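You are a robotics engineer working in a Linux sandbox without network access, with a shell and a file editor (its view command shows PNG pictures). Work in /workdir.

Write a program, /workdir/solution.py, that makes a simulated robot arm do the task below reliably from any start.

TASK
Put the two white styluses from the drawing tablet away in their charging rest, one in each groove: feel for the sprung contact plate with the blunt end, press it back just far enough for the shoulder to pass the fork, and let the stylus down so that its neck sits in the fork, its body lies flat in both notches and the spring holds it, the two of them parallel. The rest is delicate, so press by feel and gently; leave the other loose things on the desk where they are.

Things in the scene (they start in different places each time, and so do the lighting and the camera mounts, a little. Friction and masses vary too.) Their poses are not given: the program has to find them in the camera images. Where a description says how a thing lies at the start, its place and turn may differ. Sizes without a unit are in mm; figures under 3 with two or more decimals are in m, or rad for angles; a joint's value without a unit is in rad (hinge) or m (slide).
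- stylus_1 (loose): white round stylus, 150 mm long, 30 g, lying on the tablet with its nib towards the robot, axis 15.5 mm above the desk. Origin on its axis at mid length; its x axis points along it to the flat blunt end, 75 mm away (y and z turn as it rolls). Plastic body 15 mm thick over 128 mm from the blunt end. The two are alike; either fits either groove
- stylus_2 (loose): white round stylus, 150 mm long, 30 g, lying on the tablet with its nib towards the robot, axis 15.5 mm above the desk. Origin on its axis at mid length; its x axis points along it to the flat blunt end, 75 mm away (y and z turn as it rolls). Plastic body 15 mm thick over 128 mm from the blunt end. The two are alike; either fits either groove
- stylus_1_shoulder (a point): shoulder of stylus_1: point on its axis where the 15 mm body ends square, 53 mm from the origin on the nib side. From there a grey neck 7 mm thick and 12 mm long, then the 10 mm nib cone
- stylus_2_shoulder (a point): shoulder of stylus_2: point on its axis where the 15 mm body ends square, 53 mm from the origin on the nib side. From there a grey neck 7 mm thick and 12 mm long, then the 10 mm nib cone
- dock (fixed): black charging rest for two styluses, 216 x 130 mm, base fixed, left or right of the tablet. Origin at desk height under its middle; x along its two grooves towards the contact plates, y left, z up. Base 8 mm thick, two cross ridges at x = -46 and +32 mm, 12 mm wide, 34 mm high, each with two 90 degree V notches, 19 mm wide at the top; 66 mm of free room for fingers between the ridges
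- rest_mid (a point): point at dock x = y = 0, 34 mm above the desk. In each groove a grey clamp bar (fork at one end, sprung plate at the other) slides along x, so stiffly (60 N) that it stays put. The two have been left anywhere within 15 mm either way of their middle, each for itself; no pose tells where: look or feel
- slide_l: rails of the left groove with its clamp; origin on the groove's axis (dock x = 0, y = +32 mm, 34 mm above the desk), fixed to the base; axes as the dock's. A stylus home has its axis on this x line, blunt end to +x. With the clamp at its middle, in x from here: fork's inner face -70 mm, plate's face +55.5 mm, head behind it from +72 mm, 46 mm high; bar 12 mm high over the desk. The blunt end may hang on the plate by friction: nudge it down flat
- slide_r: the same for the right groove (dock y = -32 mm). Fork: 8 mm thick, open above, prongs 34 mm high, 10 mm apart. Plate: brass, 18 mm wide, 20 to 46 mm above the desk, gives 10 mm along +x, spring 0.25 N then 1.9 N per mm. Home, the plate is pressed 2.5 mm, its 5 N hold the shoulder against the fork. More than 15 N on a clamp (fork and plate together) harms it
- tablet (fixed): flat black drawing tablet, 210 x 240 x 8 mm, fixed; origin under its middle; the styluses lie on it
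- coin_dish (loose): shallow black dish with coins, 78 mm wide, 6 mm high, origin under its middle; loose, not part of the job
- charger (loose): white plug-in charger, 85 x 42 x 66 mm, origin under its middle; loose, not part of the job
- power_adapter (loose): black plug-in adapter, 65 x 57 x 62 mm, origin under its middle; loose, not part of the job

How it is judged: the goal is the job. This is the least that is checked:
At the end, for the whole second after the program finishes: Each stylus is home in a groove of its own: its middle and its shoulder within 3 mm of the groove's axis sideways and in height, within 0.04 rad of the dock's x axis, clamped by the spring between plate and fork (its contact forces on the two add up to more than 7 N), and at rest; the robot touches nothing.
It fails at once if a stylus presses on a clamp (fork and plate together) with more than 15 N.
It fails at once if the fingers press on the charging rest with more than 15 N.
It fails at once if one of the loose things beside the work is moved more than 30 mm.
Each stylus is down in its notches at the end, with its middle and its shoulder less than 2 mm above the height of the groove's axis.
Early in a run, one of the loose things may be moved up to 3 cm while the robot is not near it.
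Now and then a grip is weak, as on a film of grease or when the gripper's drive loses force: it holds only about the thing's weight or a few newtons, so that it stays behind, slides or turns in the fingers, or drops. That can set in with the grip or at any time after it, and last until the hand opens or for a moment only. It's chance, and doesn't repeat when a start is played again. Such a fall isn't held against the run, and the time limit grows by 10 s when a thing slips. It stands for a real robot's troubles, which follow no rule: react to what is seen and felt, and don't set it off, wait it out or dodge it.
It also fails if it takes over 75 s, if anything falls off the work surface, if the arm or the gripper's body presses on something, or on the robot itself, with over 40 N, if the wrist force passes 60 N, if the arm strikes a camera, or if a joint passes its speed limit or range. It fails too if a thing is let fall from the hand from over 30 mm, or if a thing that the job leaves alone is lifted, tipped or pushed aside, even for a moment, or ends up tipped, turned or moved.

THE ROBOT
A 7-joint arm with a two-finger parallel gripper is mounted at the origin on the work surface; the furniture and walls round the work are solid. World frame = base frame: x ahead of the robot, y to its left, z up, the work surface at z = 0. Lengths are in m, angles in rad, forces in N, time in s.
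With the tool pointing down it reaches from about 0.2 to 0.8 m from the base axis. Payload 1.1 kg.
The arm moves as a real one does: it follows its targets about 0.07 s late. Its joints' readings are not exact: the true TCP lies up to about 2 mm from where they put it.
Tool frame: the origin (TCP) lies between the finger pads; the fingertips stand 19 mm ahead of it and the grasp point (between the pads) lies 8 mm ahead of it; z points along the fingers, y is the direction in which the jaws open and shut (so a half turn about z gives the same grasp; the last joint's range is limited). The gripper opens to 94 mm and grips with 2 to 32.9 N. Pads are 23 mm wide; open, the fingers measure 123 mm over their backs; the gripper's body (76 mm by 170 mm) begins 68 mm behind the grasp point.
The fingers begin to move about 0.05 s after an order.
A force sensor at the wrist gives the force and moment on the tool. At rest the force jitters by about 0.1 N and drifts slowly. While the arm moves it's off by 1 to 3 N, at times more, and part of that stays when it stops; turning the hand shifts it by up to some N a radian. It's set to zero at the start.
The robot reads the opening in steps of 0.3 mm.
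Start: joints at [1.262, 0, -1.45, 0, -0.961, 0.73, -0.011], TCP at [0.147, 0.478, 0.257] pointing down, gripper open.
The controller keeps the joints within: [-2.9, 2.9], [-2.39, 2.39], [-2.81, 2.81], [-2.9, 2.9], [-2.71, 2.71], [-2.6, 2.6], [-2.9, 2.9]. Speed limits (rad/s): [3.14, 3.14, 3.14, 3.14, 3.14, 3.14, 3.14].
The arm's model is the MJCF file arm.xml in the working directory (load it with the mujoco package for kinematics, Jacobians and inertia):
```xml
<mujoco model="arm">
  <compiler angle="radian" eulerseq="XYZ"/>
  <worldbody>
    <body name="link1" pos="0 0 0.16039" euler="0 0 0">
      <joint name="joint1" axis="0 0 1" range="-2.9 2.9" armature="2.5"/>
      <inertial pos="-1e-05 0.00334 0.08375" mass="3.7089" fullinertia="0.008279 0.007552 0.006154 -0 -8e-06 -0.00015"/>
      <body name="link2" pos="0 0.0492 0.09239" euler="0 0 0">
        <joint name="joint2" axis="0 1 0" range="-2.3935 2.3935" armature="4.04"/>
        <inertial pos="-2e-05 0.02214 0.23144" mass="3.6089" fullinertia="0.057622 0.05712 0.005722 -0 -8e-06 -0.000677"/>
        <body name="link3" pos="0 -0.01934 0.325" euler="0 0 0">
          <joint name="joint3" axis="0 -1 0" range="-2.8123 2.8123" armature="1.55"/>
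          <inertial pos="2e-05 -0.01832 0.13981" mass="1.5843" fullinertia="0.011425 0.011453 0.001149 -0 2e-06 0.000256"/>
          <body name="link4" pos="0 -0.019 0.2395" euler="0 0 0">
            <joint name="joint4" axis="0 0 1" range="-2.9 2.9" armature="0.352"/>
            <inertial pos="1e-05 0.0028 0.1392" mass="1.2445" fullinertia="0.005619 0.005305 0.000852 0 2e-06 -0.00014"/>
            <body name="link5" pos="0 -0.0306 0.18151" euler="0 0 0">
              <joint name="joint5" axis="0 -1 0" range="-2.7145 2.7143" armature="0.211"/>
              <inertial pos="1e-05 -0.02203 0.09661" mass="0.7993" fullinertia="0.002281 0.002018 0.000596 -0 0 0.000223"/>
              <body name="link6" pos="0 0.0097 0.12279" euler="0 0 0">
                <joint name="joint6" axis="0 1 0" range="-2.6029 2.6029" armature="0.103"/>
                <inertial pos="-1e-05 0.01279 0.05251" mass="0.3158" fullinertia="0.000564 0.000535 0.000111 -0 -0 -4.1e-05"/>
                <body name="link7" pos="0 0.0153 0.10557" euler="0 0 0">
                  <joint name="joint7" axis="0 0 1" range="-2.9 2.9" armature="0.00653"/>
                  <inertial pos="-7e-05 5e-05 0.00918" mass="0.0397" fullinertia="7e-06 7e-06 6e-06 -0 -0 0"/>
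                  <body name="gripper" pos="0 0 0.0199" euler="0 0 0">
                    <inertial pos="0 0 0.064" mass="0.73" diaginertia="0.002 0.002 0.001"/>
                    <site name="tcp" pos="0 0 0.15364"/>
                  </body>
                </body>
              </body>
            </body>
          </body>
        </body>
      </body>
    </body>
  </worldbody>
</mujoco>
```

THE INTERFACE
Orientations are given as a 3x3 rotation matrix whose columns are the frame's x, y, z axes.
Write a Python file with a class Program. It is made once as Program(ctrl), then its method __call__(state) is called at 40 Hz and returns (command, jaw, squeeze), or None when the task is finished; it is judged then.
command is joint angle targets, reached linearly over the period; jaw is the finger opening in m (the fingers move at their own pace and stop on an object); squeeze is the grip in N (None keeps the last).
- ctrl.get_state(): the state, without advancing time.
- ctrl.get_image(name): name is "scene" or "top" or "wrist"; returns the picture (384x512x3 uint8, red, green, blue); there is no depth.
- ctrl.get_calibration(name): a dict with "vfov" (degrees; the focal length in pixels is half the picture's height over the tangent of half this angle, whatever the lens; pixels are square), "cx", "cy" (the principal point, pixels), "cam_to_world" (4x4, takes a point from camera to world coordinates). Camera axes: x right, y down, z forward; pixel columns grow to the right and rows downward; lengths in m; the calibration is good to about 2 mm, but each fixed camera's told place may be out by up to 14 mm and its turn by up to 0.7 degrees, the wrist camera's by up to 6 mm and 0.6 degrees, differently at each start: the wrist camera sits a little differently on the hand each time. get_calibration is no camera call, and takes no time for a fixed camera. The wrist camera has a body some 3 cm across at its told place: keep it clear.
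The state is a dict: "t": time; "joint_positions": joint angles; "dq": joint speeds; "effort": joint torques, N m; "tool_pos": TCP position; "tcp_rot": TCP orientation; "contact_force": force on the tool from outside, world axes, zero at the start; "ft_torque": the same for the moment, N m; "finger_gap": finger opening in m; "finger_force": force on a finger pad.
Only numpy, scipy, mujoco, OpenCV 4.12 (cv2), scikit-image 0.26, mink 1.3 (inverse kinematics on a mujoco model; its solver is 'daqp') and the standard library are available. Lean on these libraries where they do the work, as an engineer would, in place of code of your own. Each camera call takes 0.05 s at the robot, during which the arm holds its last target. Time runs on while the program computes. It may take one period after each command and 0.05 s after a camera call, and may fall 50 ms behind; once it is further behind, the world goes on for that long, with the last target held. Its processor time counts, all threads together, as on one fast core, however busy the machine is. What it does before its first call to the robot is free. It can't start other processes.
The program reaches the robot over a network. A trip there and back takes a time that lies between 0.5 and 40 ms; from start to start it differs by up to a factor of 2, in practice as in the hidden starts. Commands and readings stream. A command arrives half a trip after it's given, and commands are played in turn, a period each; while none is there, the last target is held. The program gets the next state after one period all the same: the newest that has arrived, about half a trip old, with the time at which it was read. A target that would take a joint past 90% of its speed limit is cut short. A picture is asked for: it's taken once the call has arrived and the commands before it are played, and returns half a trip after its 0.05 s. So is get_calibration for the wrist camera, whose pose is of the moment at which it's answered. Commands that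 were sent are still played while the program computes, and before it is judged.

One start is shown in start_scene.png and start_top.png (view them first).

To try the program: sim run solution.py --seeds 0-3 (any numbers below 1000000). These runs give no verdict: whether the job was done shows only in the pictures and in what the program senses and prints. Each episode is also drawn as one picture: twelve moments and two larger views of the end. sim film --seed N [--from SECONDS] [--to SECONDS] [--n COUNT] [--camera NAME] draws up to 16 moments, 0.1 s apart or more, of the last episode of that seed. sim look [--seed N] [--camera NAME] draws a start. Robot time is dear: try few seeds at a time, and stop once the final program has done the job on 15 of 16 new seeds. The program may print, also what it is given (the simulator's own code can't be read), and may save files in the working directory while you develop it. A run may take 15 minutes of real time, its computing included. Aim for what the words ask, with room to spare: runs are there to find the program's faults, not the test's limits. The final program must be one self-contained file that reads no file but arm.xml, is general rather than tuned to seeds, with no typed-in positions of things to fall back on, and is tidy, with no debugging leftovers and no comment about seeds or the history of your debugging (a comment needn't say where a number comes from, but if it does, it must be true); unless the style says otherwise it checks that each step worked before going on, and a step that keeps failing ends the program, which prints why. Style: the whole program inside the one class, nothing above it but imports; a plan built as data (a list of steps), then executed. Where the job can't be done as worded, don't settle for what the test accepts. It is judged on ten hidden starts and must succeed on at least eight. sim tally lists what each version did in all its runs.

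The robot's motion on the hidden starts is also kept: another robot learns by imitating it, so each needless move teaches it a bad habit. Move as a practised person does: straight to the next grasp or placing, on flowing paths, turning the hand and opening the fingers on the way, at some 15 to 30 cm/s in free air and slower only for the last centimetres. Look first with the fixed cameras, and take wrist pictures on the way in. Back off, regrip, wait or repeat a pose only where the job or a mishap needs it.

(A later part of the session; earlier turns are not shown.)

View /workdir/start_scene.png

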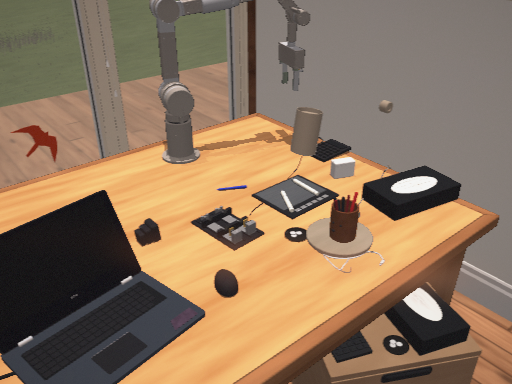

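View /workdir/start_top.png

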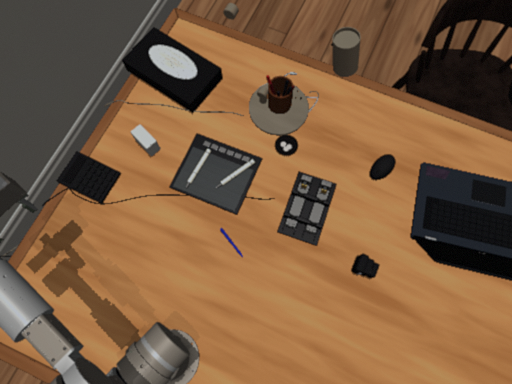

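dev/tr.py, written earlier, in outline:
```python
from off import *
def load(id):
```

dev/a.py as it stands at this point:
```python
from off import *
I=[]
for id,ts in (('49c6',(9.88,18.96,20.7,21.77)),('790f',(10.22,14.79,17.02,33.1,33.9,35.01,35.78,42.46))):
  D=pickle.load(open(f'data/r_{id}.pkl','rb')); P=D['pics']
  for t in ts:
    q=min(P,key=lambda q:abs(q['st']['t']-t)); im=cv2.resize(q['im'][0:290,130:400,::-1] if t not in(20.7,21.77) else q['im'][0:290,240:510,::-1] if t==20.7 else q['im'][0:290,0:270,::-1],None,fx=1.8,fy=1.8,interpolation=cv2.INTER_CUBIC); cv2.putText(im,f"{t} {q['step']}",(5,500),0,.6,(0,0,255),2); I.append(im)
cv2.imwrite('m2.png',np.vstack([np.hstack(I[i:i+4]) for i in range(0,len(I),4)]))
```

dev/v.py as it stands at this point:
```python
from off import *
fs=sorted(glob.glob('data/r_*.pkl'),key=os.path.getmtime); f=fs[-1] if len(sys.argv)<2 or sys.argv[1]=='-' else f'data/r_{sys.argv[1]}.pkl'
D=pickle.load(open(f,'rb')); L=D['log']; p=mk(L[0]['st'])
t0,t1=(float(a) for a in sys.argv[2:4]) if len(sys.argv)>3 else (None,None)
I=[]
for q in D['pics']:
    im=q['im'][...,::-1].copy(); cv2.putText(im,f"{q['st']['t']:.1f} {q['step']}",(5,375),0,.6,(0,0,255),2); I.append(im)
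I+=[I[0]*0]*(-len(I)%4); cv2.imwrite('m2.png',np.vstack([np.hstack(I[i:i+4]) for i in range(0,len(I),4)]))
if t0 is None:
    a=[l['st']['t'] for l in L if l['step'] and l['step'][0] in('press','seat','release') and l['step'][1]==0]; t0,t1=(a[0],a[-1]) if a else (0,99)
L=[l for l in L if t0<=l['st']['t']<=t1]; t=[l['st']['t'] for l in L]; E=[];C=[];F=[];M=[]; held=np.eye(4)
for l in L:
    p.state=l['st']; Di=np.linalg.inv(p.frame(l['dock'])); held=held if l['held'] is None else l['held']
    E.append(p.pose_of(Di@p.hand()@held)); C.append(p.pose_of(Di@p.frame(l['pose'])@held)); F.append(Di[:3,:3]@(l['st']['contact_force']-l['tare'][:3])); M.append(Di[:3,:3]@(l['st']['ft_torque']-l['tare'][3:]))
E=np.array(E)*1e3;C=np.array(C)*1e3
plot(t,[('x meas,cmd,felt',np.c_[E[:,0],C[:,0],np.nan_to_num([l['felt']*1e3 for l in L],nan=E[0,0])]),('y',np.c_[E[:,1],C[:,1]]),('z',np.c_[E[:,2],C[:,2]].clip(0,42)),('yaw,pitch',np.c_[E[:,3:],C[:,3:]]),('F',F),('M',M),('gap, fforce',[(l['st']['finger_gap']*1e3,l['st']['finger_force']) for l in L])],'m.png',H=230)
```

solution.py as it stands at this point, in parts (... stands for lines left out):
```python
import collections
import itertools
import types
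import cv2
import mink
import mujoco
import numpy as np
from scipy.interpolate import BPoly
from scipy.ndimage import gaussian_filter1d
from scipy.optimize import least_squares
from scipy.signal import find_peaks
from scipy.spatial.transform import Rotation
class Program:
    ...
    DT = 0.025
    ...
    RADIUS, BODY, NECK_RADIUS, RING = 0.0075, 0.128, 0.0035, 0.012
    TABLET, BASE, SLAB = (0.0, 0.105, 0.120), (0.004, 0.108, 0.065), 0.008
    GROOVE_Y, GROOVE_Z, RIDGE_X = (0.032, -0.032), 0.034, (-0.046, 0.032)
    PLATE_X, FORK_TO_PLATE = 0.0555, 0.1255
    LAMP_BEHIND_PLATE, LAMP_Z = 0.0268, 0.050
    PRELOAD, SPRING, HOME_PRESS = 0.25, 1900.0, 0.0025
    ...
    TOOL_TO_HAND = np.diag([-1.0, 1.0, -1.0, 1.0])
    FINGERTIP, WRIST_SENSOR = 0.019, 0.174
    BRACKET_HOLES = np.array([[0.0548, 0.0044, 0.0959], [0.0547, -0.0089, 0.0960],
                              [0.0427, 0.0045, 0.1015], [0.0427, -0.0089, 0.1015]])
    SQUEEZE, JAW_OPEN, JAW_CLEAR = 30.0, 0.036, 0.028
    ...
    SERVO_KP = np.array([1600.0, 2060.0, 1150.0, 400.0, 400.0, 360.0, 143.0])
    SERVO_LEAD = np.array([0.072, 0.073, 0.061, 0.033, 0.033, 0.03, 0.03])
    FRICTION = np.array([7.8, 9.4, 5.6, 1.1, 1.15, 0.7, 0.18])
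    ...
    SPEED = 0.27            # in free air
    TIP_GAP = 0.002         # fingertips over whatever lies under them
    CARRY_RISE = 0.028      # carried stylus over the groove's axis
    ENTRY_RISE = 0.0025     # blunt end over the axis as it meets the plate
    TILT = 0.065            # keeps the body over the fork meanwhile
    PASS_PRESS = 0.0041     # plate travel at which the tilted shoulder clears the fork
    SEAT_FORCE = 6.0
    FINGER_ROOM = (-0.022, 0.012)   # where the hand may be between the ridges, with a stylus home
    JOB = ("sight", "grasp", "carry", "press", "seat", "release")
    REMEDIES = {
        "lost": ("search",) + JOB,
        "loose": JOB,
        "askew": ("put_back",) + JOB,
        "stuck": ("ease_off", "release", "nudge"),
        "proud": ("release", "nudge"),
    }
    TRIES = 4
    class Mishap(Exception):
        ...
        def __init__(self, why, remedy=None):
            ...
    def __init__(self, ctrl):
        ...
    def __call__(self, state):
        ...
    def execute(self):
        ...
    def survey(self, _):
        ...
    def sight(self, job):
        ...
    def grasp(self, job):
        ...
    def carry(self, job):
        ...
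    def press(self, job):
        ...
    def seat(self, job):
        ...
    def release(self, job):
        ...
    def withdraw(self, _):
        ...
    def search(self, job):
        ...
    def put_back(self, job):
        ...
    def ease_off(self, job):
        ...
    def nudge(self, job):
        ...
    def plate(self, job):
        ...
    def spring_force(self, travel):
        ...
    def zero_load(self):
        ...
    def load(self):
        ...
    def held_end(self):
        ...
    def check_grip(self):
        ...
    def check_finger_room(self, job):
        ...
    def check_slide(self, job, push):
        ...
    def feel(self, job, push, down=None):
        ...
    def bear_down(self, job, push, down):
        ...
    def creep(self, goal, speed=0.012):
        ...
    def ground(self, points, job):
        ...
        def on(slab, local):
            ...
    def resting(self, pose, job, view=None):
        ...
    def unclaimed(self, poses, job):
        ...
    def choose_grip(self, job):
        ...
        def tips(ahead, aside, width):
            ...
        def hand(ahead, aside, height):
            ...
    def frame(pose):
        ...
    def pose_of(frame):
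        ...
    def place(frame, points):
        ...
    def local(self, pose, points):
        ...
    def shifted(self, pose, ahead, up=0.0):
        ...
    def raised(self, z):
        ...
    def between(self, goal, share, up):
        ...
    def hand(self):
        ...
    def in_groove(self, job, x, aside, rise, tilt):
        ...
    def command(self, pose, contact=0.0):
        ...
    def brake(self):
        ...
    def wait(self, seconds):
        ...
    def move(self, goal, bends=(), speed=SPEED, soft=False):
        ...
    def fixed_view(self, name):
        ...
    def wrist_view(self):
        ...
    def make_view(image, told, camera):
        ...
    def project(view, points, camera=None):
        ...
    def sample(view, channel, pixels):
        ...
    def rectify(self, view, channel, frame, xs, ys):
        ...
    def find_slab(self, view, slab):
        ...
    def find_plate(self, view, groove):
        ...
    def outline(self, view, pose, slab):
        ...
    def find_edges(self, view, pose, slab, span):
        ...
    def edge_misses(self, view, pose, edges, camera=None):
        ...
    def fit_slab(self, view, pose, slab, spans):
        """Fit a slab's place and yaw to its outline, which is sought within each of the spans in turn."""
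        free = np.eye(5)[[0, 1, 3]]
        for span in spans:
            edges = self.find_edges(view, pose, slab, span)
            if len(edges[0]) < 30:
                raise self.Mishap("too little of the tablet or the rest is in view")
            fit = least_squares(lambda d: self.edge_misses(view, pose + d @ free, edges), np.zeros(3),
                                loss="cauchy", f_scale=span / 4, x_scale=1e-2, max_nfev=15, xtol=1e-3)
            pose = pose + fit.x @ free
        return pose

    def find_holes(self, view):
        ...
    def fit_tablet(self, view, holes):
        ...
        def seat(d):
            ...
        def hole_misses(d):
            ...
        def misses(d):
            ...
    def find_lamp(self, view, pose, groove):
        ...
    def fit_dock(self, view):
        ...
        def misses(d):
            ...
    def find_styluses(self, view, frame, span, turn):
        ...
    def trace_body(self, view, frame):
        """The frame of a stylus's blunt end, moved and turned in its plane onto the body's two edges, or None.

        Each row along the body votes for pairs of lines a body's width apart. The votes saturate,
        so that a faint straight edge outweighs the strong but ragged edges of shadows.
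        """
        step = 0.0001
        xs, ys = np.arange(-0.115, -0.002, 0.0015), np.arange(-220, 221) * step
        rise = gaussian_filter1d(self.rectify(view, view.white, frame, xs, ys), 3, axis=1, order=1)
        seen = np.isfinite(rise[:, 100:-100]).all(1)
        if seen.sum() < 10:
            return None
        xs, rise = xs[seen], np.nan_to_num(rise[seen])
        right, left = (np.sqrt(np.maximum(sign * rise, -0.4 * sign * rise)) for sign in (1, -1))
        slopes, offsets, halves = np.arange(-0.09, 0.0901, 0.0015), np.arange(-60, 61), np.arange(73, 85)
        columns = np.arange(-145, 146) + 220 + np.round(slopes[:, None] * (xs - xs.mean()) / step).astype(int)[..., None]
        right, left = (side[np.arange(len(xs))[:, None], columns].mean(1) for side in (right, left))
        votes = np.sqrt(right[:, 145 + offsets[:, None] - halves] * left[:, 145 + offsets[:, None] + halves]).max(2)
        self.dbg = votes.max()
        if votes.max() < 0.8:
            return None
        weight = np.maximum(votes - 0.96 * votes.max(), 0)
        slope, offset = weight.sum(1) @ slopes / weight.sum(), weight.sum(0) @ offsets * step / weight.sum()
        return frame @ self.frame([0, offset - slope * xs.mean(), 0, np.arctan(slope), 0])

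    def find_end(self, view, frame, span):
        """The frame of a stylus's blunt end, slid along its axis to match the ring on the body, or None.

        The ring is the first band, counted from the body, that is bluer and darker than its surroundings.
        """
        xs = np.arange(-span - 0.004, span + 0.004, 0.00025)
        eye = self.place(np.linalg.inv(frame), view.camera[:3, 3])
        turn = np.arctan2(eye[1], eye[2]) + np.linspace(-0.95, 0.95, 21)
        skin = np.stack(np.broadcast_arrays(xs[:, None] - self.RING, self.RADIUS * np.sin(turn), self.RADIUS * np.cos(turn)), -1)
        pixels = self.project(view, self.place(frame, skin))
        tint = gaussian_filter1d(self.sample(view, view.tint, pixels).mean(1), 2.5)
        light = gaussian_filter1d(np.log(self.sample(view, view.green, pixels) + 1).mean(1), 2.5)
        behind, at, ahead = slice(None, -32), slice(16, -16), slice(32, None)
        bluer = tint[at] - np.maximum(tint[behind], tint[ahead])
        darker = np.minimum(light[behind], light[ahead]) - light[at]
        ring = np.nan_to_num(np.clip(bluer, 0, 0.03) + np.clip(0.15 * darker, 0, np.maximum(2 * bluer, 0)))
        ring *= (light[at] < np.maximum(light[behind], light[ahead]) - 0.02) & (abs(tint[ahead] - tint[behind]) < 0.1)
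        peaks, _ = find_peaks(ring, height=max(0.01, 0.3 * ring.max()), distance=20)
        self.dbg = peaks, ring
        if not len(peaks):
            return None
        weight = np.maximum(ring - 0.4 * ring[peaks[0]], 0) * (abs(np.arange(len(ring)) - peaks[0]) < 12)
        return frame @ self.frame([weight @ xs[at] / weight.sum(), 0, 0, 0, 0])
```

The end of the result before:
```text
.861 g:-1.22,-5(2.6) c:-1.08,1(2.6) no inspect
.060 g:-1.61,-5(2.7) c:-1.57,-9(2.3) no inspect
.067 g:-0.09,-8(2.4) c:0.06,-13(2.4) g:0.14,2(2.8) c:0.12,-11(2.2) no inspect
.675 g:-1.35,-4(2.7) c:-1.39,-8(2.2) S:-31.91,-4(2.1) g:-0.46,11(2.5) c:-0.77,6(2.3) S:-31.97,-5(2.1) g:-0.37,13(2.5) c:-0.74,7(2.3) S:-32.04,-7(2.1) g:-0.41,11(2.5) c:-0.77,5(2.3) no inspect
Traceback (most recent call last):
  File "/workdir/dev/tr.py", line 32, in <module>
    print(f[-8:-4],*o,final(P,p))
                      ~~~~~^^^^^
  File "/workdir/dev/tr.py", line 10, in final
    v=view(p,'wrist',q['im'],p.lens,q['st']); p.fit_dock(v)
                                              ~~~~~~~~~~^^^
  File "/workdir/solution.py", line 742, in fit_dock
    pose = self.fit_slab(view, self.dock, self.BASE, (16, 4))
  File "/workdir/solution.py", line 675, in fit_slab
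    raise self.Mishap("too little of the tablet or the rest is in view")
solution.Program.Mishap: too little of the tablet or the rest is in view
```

```bash
cd /workdir/dev; wc -l ../solution.py; cat > a.py <<'E'
from tr import *
D,P,p=load('data/r_49c6.pkl'); print(p.clear_rows,p.dock)
for q in P[-2:]:
    v=view(p,'wrist',q['im'],p.lens,q['st']); print(q['step'],np.percentile(v.warm[::8,::8],85),[len(p.find_edges(v,p.dock,p.BASE,s)[0]) for s in (16,4,2)])
    print(p.fit_slab(v,p.dock,p.BASE,(16,)))
E
python a.py; grep -n "def " ../solution.py | awk -F: '{print $1,$2}' | tr -s ' ' | cut -c1-40 | tr '\n' ';'
```

```text
829 ../solution.py
201 [ 0.5687 -0.1497  0.0009  0.1767  0.    ]
('inspect', None) 118.0 [80, 72, 72]
[ 1.3611 -0.0081  0.0009  0.1759  0.    ]
('inspect', None) 123.0 [100, 93, 92]
[-40.393   -7.3973   0.0009   0.3664   0.    ]
69 def __init__(self, why, remedy=None);73 def __init__(self, ctrl);94 def __call__(self, state);99 def execute(self);121 def survey(self, _);147 def sight(self, job);169 def grasp(self, job);198 def carry(self, job);214 def press(self, job);232 def seat(self, job);243 def release(self, job);256 def withdraw(self, _);261 def search(self, job);282 def put_back(self, job);296 def ease_off(self, job);307 def nudge(self, job);322 def plate(self, job);325 def spring_force(self, travel);328 def zero_load(self);331 def load(self);335 def held_end(self);339 def check_grip(self);343 def check_finger_room(self, job);348 def check_slide(self, job, push);354 def feel(self, job, push, down=None);372 def bear_down(self, job, push, down);383 def creep(self, goal, speed=0.012);396 def ground(self, points, job);398 def on(slab, local);418 def resting(self, pose, job, view=No;438 def unclaimed(self, poses, job);444 def choose_grip(self, job);455 def tips(ahead, aside, width);462 def hand(ahead, aside, height);481 def frame(pose);487 def pose_of(frame);491 def place(frame, points);494 def local(self, pose, points);498 def shifted(self, pose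, ahead, up=0.;501 def raised(self, z);504 def between(self, goal, share, up);509 def hand(self);514 def in_groove(self, job, x, aside, r;521 def command(self, pose, contact=0.0);543 def brake(self);549 def wait(self, seconds);553 def move(self, goal, bends=(), speed;567 def fixed_view(self, name);571 def wrist_view(self);579 def make_view(image, told, camera);591 def project(view, points, camera=Non;597 def sample(view, channel, pixels);602 def rectify(self, view, channel, fra;607 def find_slab(self, view, slab);626 def find_plate(self, view, groove);633 def outline(self, view, pose, slab);647 def find_edges(self, view, pose, sla;665 def edge_misses(self, view, pose, ed;669 def fit_slab(self, view, pose, slab,;681 def find_holes(self, view);698 def fit_tablet(self, view, holes);702 def seat(d);708 def hole_misses(d);711 def misses(d);723 def find_lamp(self, view, pose, groo;740 def fit_dock(self, view);747 def misses(d);759 def find_styluses(self, view, frame,;782 def trace_body(self, view, frame);807 def find_end(self, view, frame, span;
```

```bash
cd /workdir; python - <<'E'
s=open('solution.py').read()
a="lambda d: self.edge_misses(view, pose + d @ free, edges), np.zeros(3),"
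assert a in s
s=s.replace(a,"lambda d: np.r_[self.edge_misses(view, pose + d @ free, edges), d / 0.02], np.zeros(3),")
open('solution.py','w').write(s)
E
cd dev; python tr.py 2 v; python v.py 49c6 6.4 10
```

View /workdir/m.png

```text
49c6 g:-0.08,-8(2.4) c:0.20,-4(2.4) g:0.07,3(2.6) c:0.14,-9(1.9)  | g0 x 0.2 y -1.1 -0.1 z end/mid/sh 5.2 4.5 4.0 g1 NOT SEEN
790f g:-1.34,-4(2.7) c:-1.34,-5(2.2) S:-31.58,-1(2.2) g:-0.62,6(2.5) S:-31.83,-4(2.3) g:-0.62,10(2.4) c:-1.01,3(2.3) S:-32.19,-9(2.2) g:-0.67,7(2.5) c:-0.87,4(2.2) S:-32.26,-9(2.2) g:4.44,87(2.3) c:3.45,74(2.4) S:-34.10,-25(2.0) g:-0.10,19(2.3) c:-0.04,-18(2.2) S:-32.65,-5(1.9) g:4.50,83(2.3) c:2.01,19(2.2) no inspect
```

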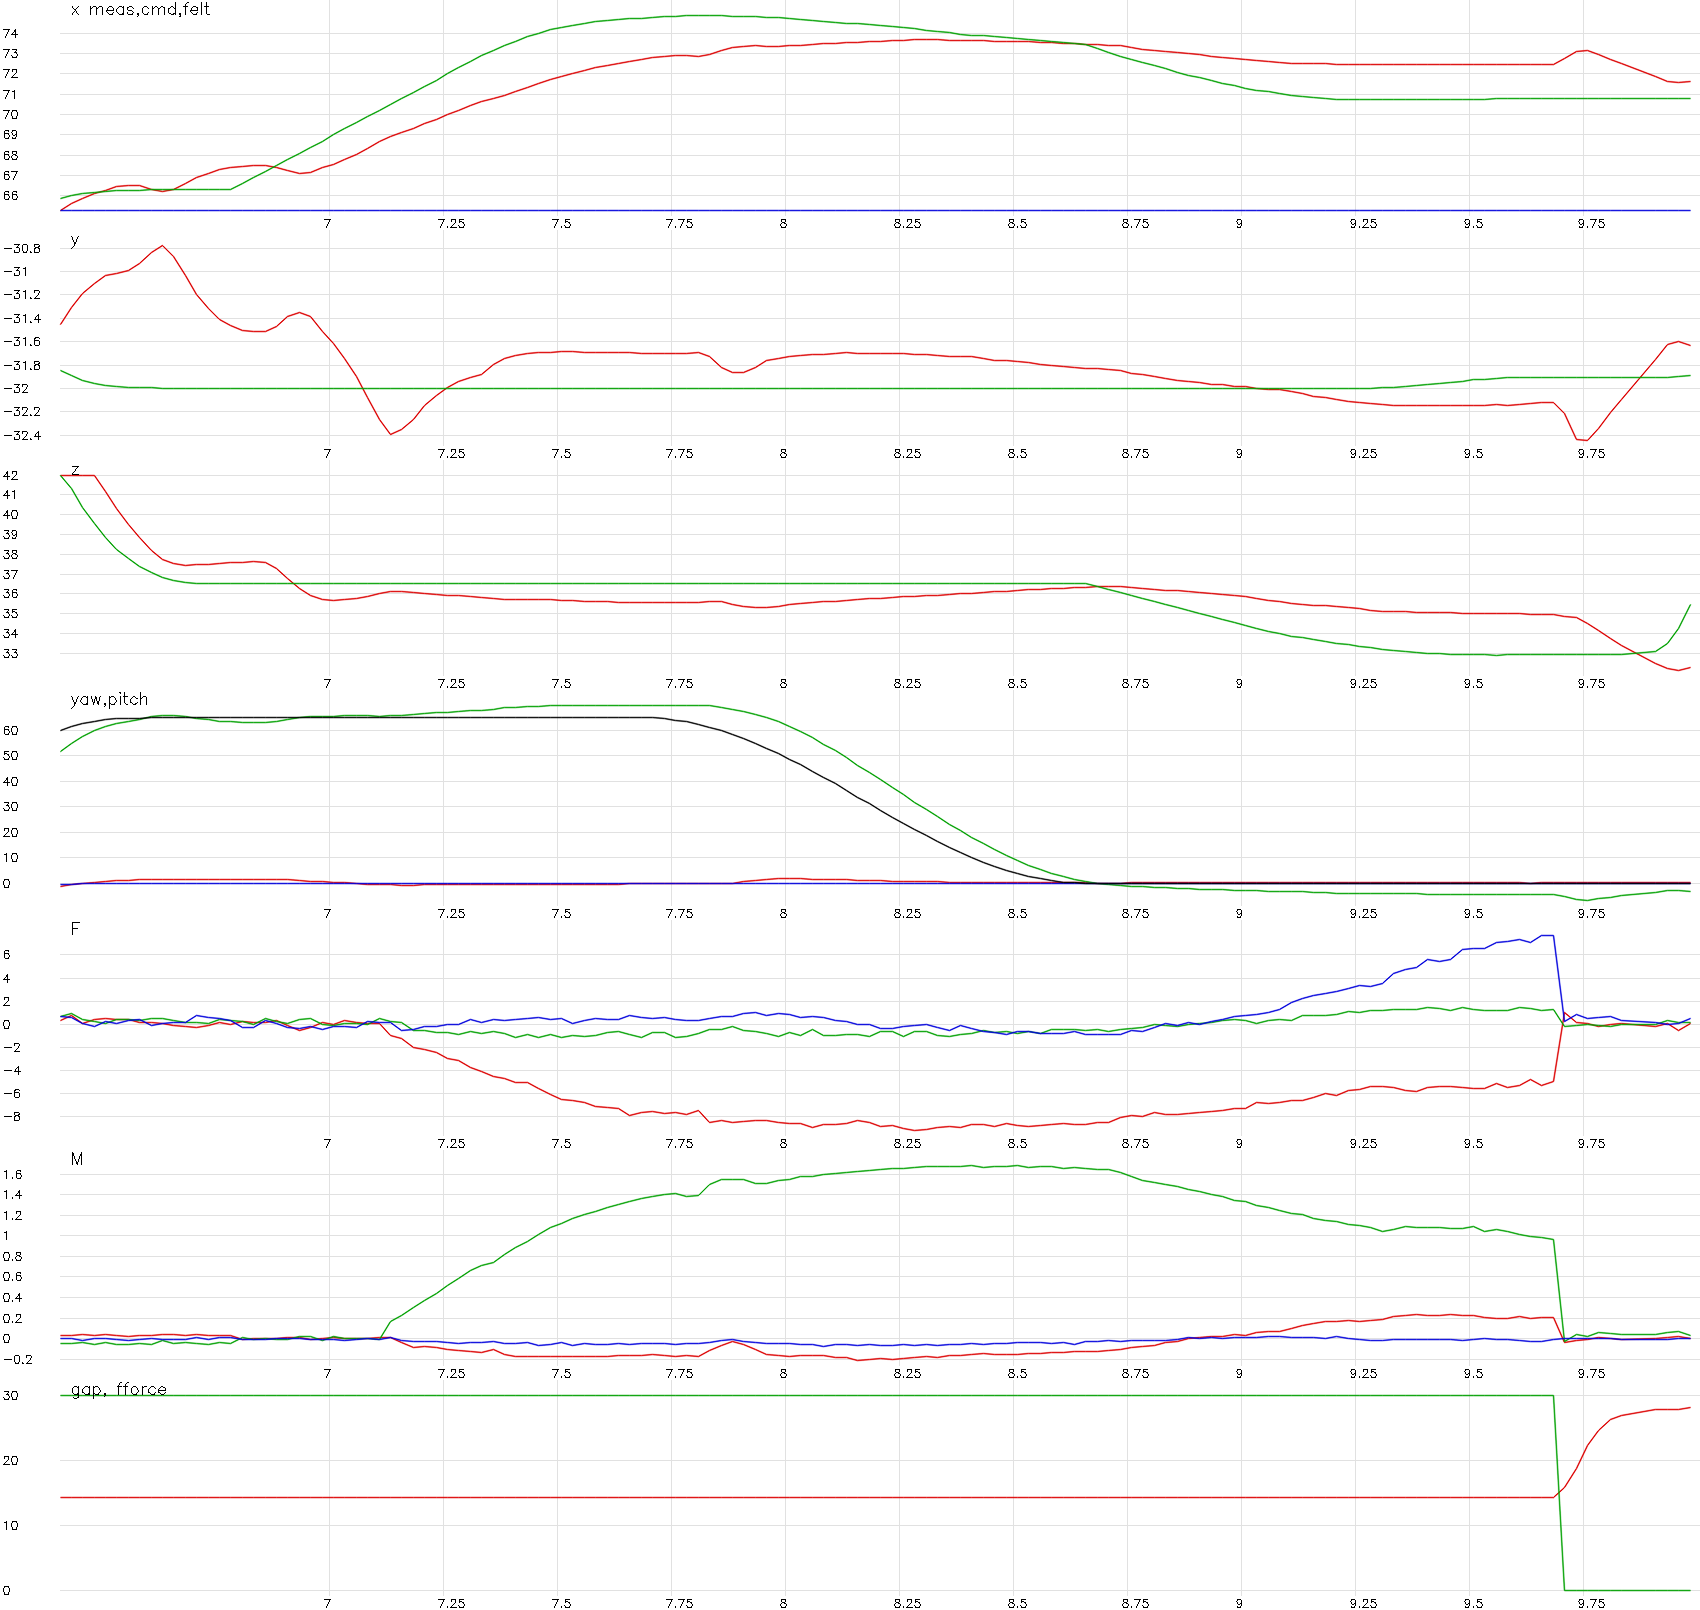

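```bash
cd /workdir; python - <<'E'
s=open('solution.py').read()
a="        slopes, offsets, halves = np.arange(-0.09, 0.0901, 0.0015), np.arange(-60, 61), np.arange(73, 85)\n"
assert a in s
s=s.replace(a,'''        eye = self.place(np.linalg.inv(frame), view.camera[:3, 3])
        half = round(self.RADIUS / step * min(np.hypot(1, eye[1] / eye[2]), 1.3))
        slopes, offsets, halves = np.arange(-0.09, 0.0901, 0.0015), np.arange(-60, 61), half + np.arange(-2, 10)
''').replace("np.arange(-220, 221) * step","np.arange(-240, 241) * step").replace("np.arange(-145, 146) + 220","np.arange(-170, 171) + 240").replace("145 + offsets","170 + offsets").replace("rise[:, 100:-100]","rise[:, 120:-120]")
open('solution.py','w').write(s)
E
cd dev; cat > ov.py <<'E'
from tr import *
D,P,p=load(f'data/r_{sys.argv[1]}.pkl'); out=[]; d0=p.dock.copy(); pl=p.plates.copy()
for q in P[-2:]:
    v=view(p,'wrist',q['im'],p.lens,q['st']); v.rows=205; p.dock=d0.copy(); p.plates=pl.copy(); p.fit_dock(v); print((p.dock-d0)*1e3,(p.plates-pl)*1e3)
    F=p.frame(p.dock); eye=p.local(p.dock,v.camera[:3,3])*1e3; Z=6
    im=cv2.resize(((q['im'][...,::-1]/255.)**.7*255).astype('u1'),None,fx=Z,fy=Z,interpolation=cv2.INTER_CUBIC)
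    def ln(*pts): cv2.polylines(im,[((p.project(v,p.place(F,np.array(pts)*1e-3))+.5)*Z-.5).round().astype('i4')],False,(0,0,255))
    ln((-104,65,8),(112,65,8),(112,-65,8),(-104,-65,8))
    for y,c in zip((32,-32),p.plates*1e3):
        a=np.arctan2(eye[1]-y,eye[2]-34); n=np.array([0,np.cos(a),-np.sin(a)]); o=lambda x:np.array([x,y,34.])
        for s in (1,-1): ln(o(c+2.5)+s*7.5*n,o(c-125.5)+s*7.5*n,o(c-125.5)+s*3.5*n,o(c-137.5)+s*3.5*n,o(c-147.5))
        ln((c+2.5,y-9,46),(c+2.5,y+9,46))
    u=int(p.project(v,p.place(F,np.array([0,0,.03])))[0]); out.append(im[:290*Z,max(u-80,0)*Z:(u+80)*Z])
cv2.imwrite('m.png',np.hstack(out))
E
python ov.py 49c6; python tr.py 2
```

View /workdir/m.png

```text
[-7.2263 -0.6234  0.7812  1.9022  0.    ] [7.6366 0.    ]
[-8.373   0.4322 -1.4905 -1.3036  0.    ] [7.9024 0.    ]
49c6  | g0 x 0.2 y -1.1 -0.2 z end/mid/sh 4.9 4.2 3.6 g1 NOT SEEN
790f no inspect
```

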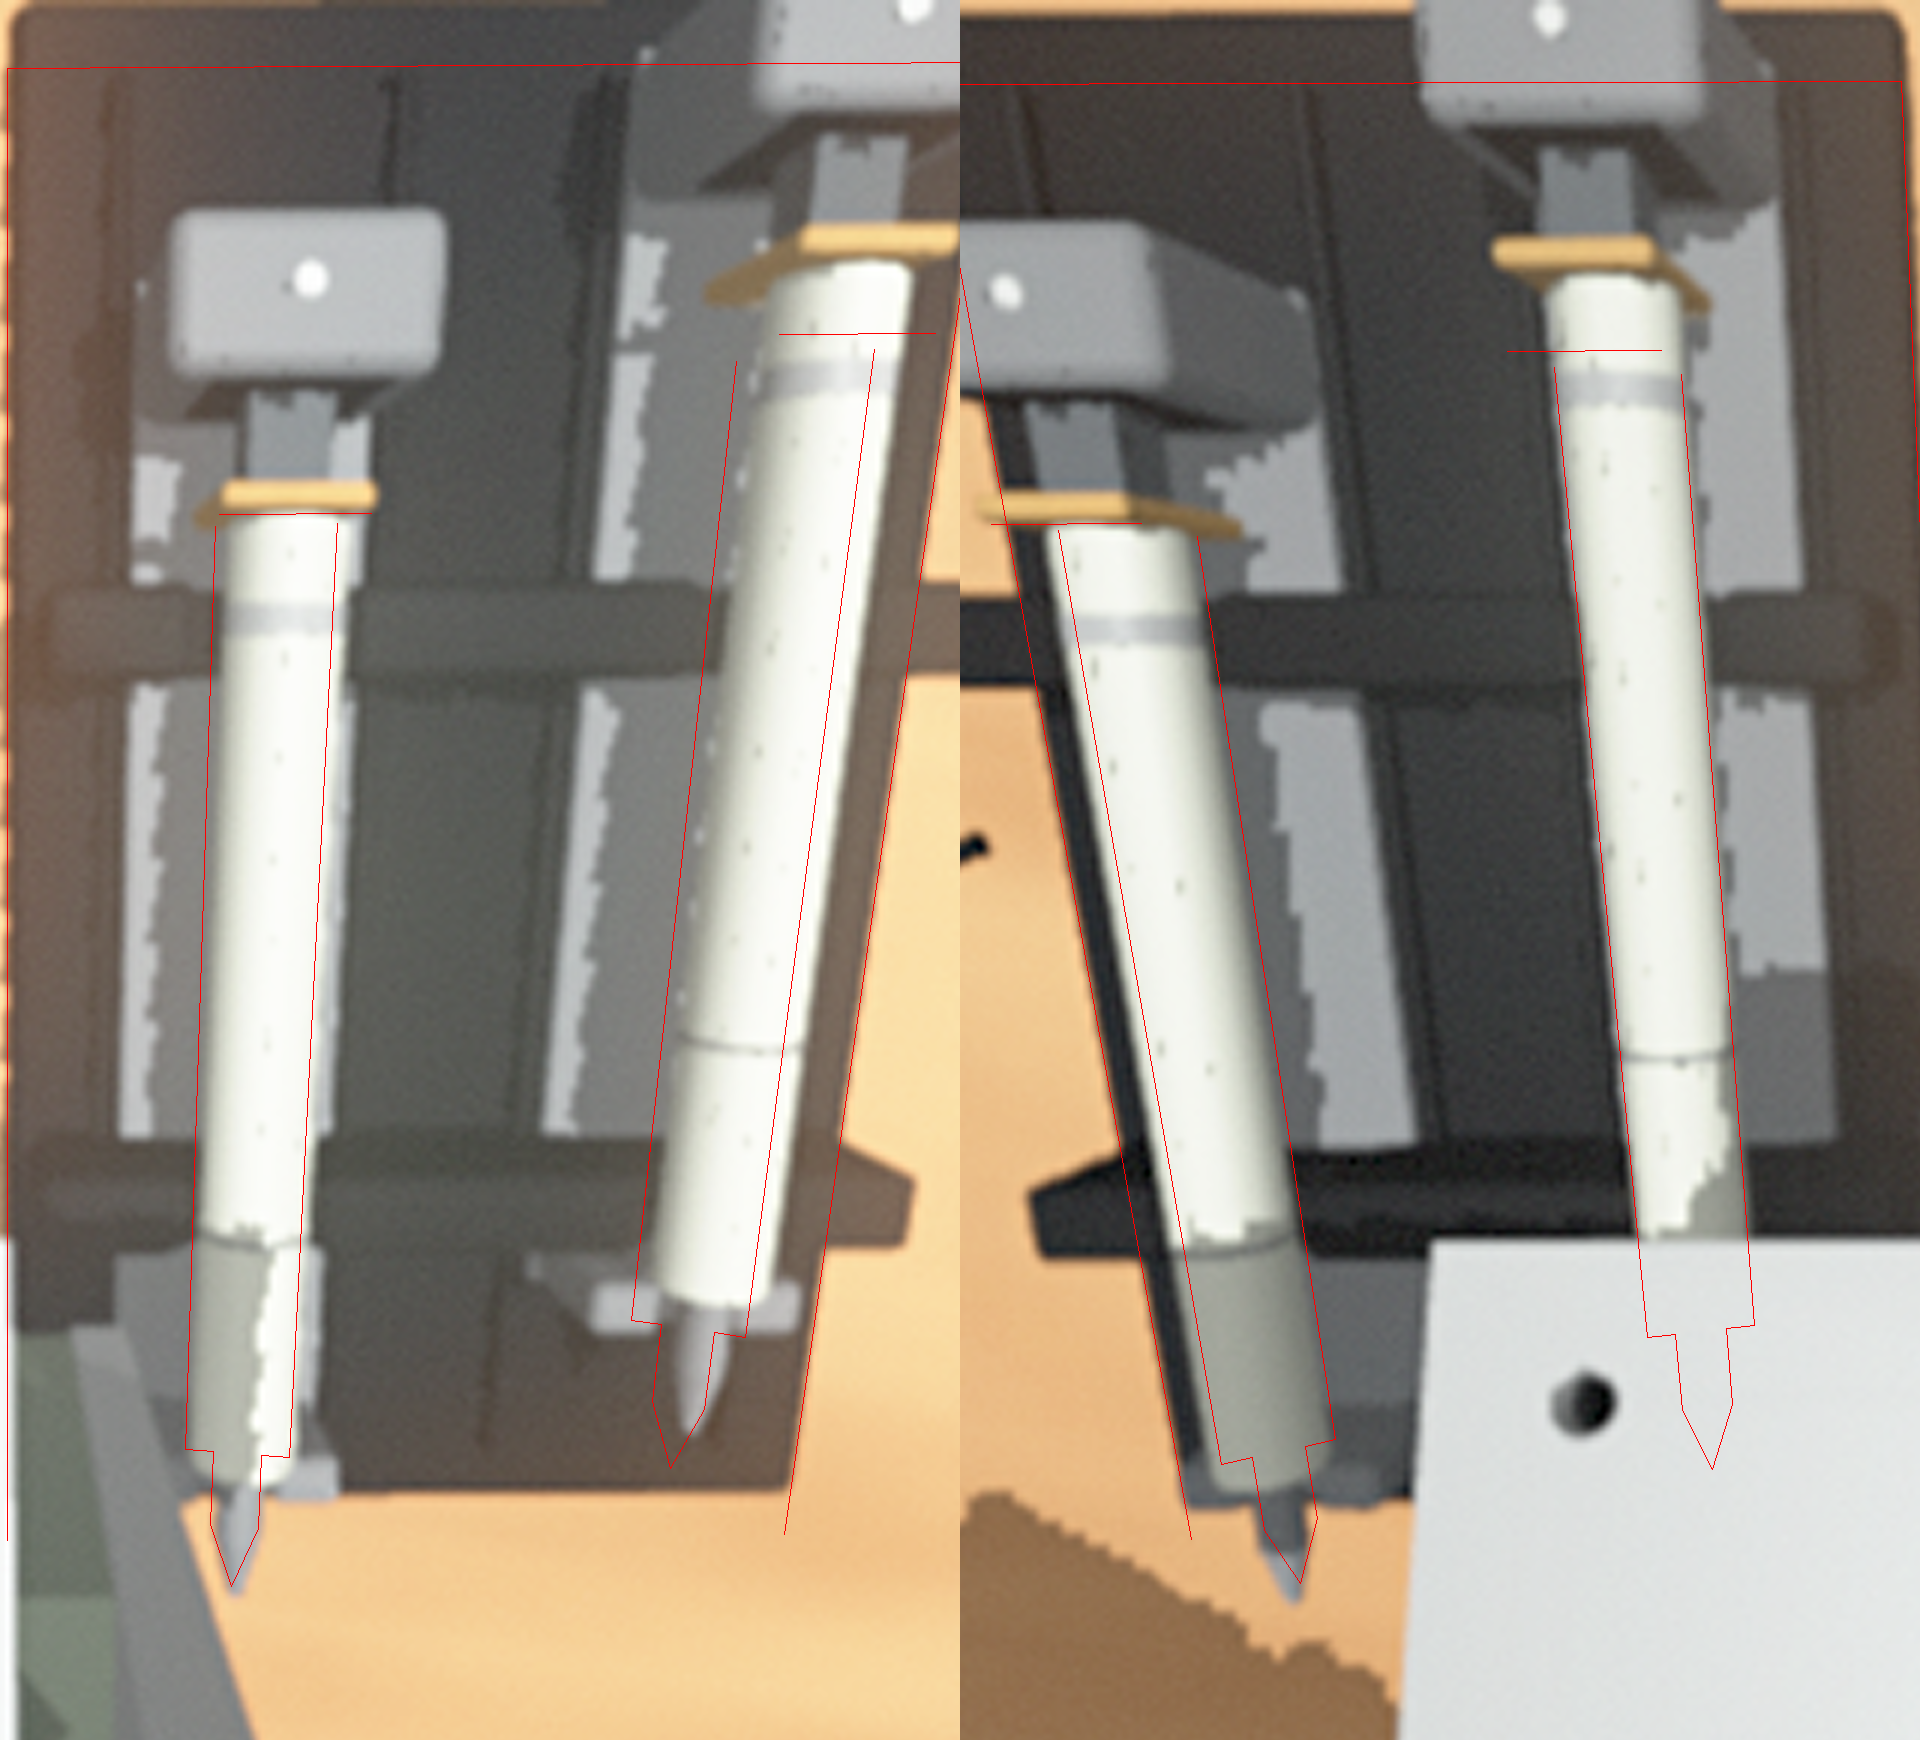

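```bash
cd /workdir/dev; sed -i 's/ p.fit_dock(v); print((p.dock-d0)\*1e3,(p.plates-pl)\*1e3)//' ov.py; sed -i "s/^        ln((c+2.5,y-9,46),(c+2.5,y+9,46))/        ln((c+2.5,y-9,46),(c+2.5,y+9,46),(c+2.5,y+9,20),(c+2.5,y-9,20),(c+2.5,y-9,46)); ln((c+26.8,y,46),(c+26.8,y,50)); ln((c-133.5,y-13,34),(c-133.5,y-5,34));ln((c-133.5,y+13,34),(c-133.5,y+5,34)); ln((-52,y-9.5,34),(-52,y,24.5),(-52,y+9.5,34)); ln((-52,62,34),(-40,62,34));ln((-52,-62,34),(-40,-62,34))/" ov.py; python ov.py 49c6
```

View /workdir/m.png

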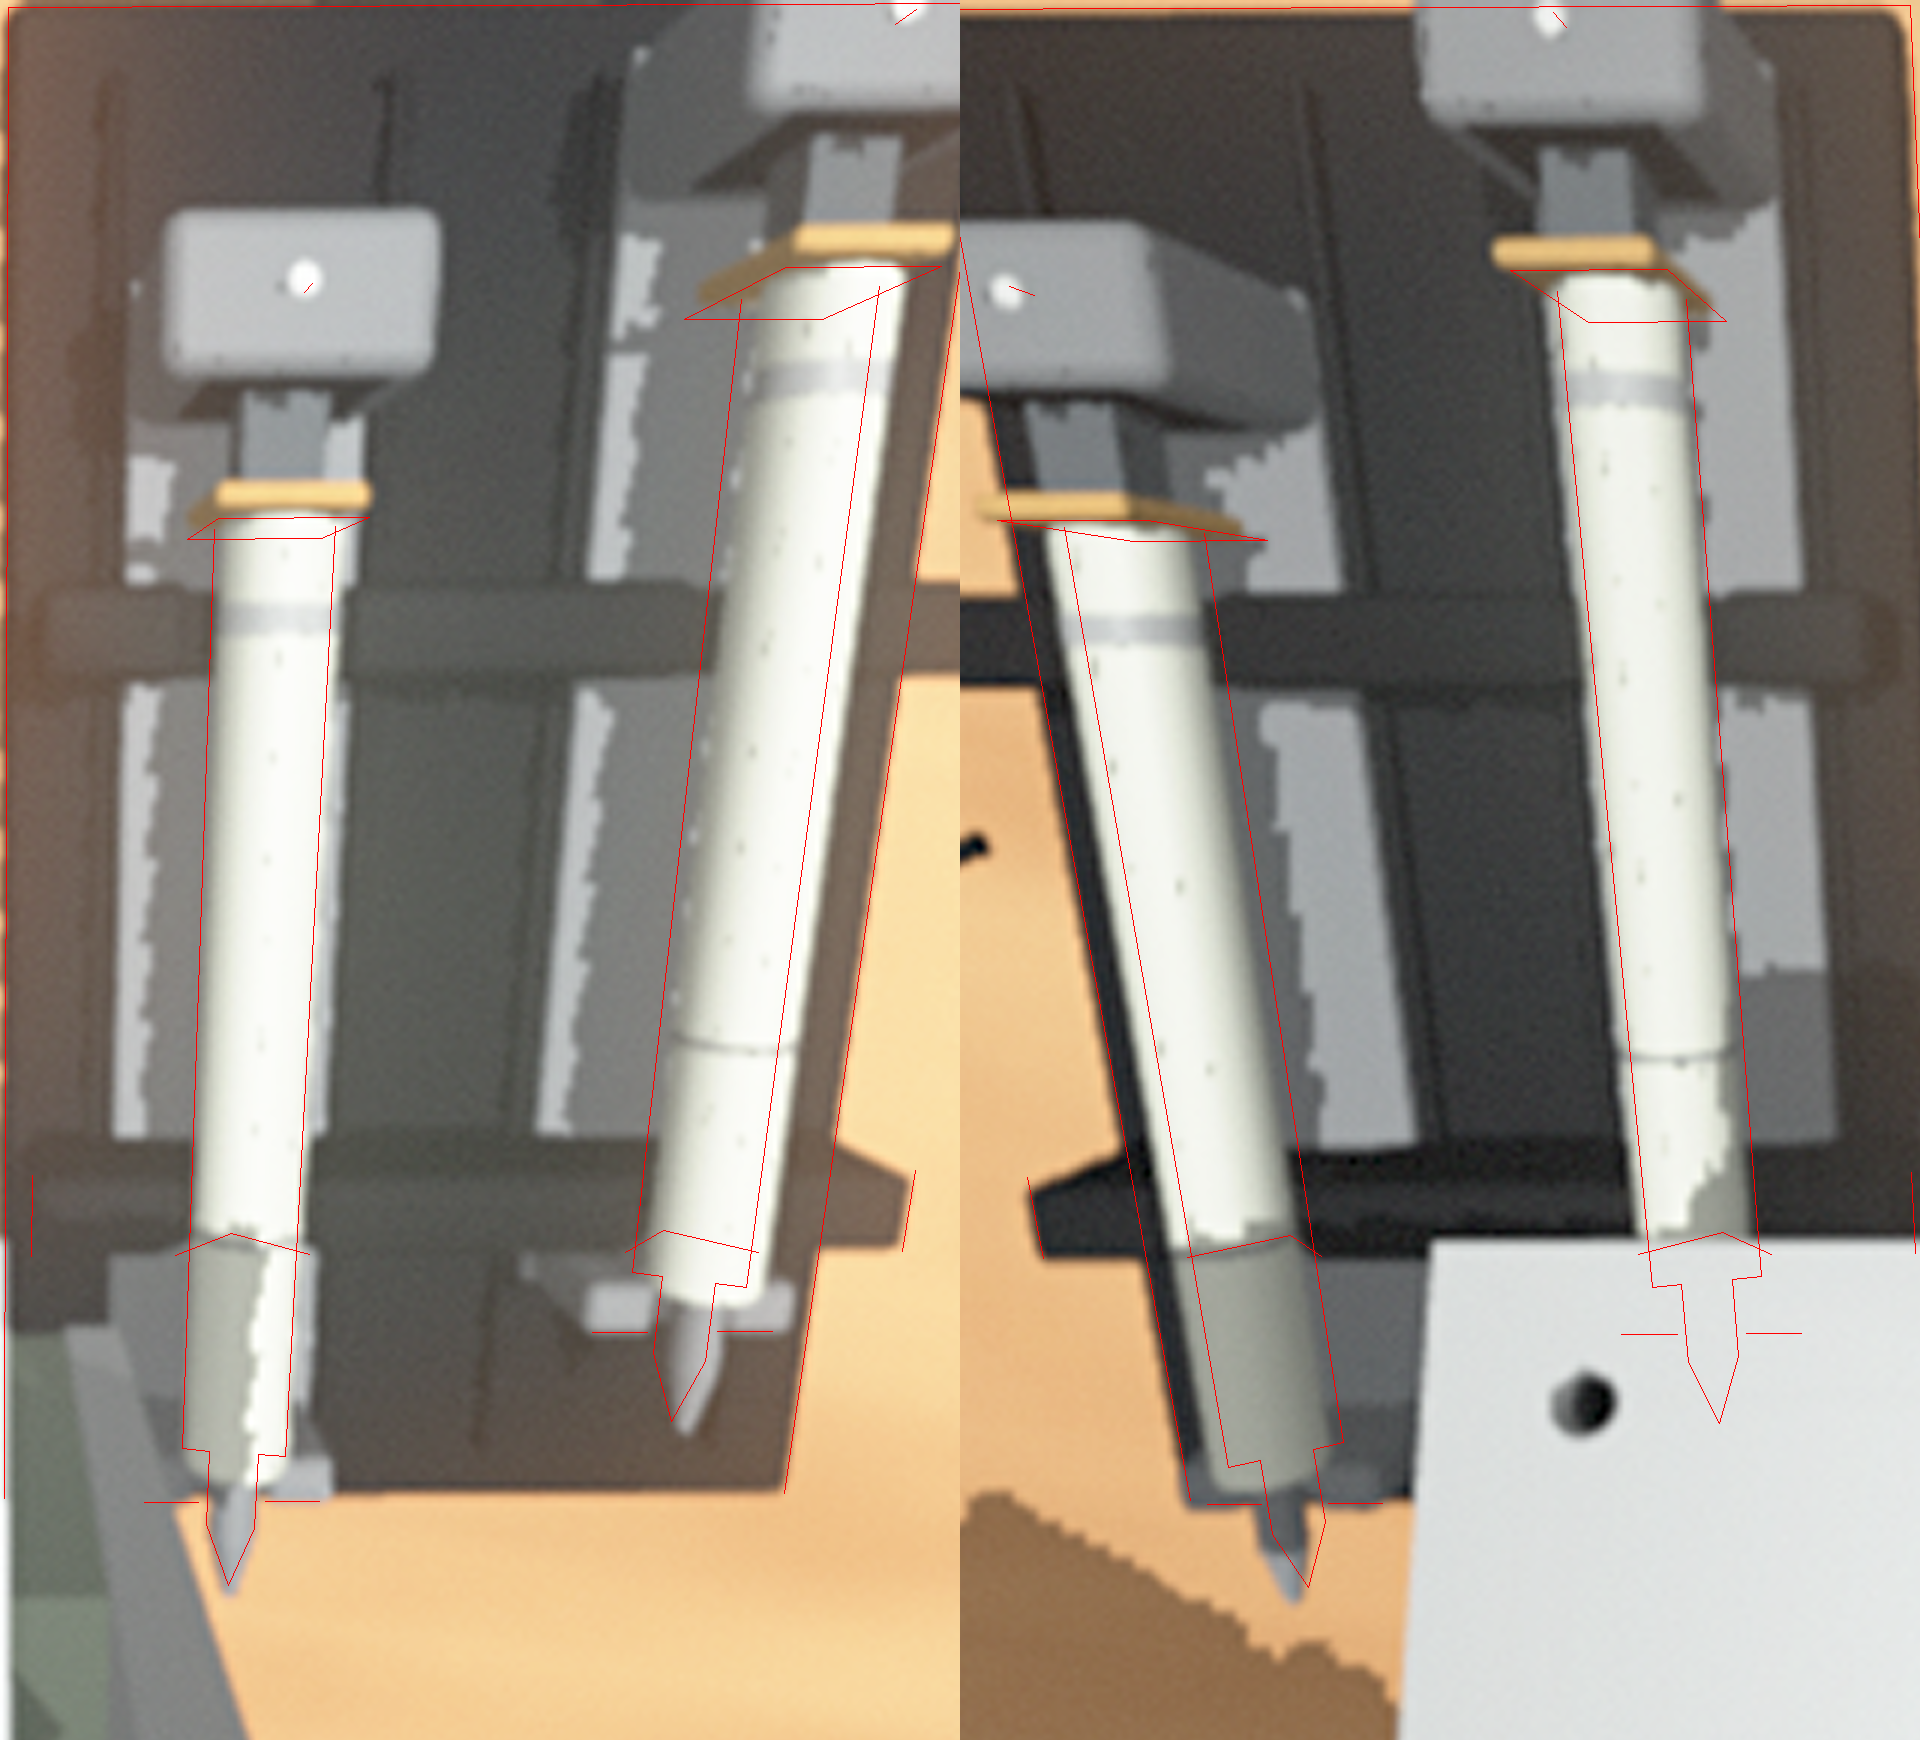

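```bash
cd /workdir/dev; cat > a.py <<'E'
from tr import *
for id in ('218524.675','790f','49c6','218024.067'):
  D,P,p=load(f'data/r_{id}.pkl'); L=D['log']; d0=p.dock.copy(); pl=p.plates.copy()
  if id=='218024.067': d0=p.shifted(d0,-.004); pl+=.004
  for q in P:
    if q['step'][0] in('carry','release') and q['st']['t']<32:
        b=[l['st'] for l in L if l['st']['t']<q['st']['t']-.04][-1]; o=[]
        for st in (b,q['st']):
            v=view(p,'wrist',q['im'],p.lens,st); p.dock=d0.copy(); p.plates=pl.copy(); p.fit_dock(v); o.append(p.dock[:4]*1e3)
        print(id,q['step'][0],round(q['st']['t']-b['t'],3),'moved',((q['st']['tool_pos']-b['tool_pos'])*1e3).round(2),'before',o[0].round(2),'after',o[1].round(2))
E
python a.py
```

```text
218524.675 carry 0.05 moved [ 0.02 -0.84 -0.11] before [ 560.96 -144.67    0.3  -260.48] after [ 560.99 -145.52    0.22 -260.67]
218524.675 release 0.05 moved [-0.08 -0.24 -0.  ] before [ 561.12 -144.4     0.49 -261.32] after [ 561.06 -144.65    0.49 -261.78]
218524.675 carry 0.05 moved [-0.04  0.03 -0.06] before [ 560.95 -144.5     0.36 -261.47] after [ 560.91 -144.47    0.3  -261.59]
218524.675 release 0.058 moved [-0.13 -0.42 -0.  ] before [ 561.07 -144.41    0.48 -261.14] after [ 560.95 -144.85    0.48 -261.95]
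218524.675 carry 0.05 moved [-0.05  0.03 -0.05] before [ 560.95 -144.52    0.31 -261.13] after [ 560.9  -144.49    0.26 -261.18]
218524.675 release 0.05 moved [-0.12 -0.37 -0.  ] before [ 561.07 -144.4     0.46 -261.02] after [ 560.96 -144.78    0.46 -261.73]
218524.675 carry 0.05 moved [-0.05  0.03 -0.06] before [ 560.94 -144.52    0.31 -261.05] after [ 560.89 -144.49    0.24 -261.14]
790f carry 0.05 moved [ 0.02 -0.83 -0.11] before [ 561.01 -144.69    0.33 -260.46] after [ 561.05 -145.53    0.21 -260.63]
790f release 0.05 moved [ 0.01 -0.01  0.05] before [ 560.9  -144.37    0.57 -261.52] after [ 560.91 -144.38    0.62 -261.52]
790f carry 0.05 moved [-0.05 -0.22  0.08] before [ 561.   -144.54    0.32 -260.74] after [ 560.99 -144.77    0.42 -261.27]
790f release 0.05 moved [-0.02  0.01 -0.02] before [ 560.85 -144.46    0.52 -260.43] after [ 560.83 -144.45    0.49 -260.47]
790f carry 0.05 moved [-0.13 -0.18 -0.02] before [ 560.97 -144.54    0.38 -261.25] after [ 560.84 -144.72    0.35 -261.67]
49c6 carry 0.05 moved [ 0.02 -0.8  -0.1 ] before [ 568.47 -149.24    1.01  177.93] after [ 568.5  -150.05    0.93  177.61]
49c6 release 0.05 moved [-0.43  0.14 -0.53] before [ 568.21 -149.23    1.18  177.38] after [ 567.76 -149.08    0.56  177.38]
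49c6 carry 0.05 moved [-0.09 -0.56 -0.19] before [ 568.77 -149.13    1.12  177.37] after [ 568.65 -149.71    0.93  176.8 ]
49c6 release 0.05 moved [-0.4   0.09 -0.37] before [ 568.7  -149.26    1.31  178.4 ] after [ 568.27 -149.16    0.88  178.41]
218024.067 carry 0.05 moved [-0.06 -0.3  -0.09] before [ 568.33 -149.02    1.09  176.43] after [ 568.27 -149.33    1.03  175.98]
218024.067 release 0.05 moved [ 0.  0. -0.] before [ 568.33 -149.13    1.18  176.32] after [ 568.33 -149.12    1.18  176.22]
218024.067 carry 0.05 moved [-0.04 -0.18 -0.11] before [ 568.7  -149.02    1.06  176.68] after [ 568.64 -149.21    0.97  176.42]
```

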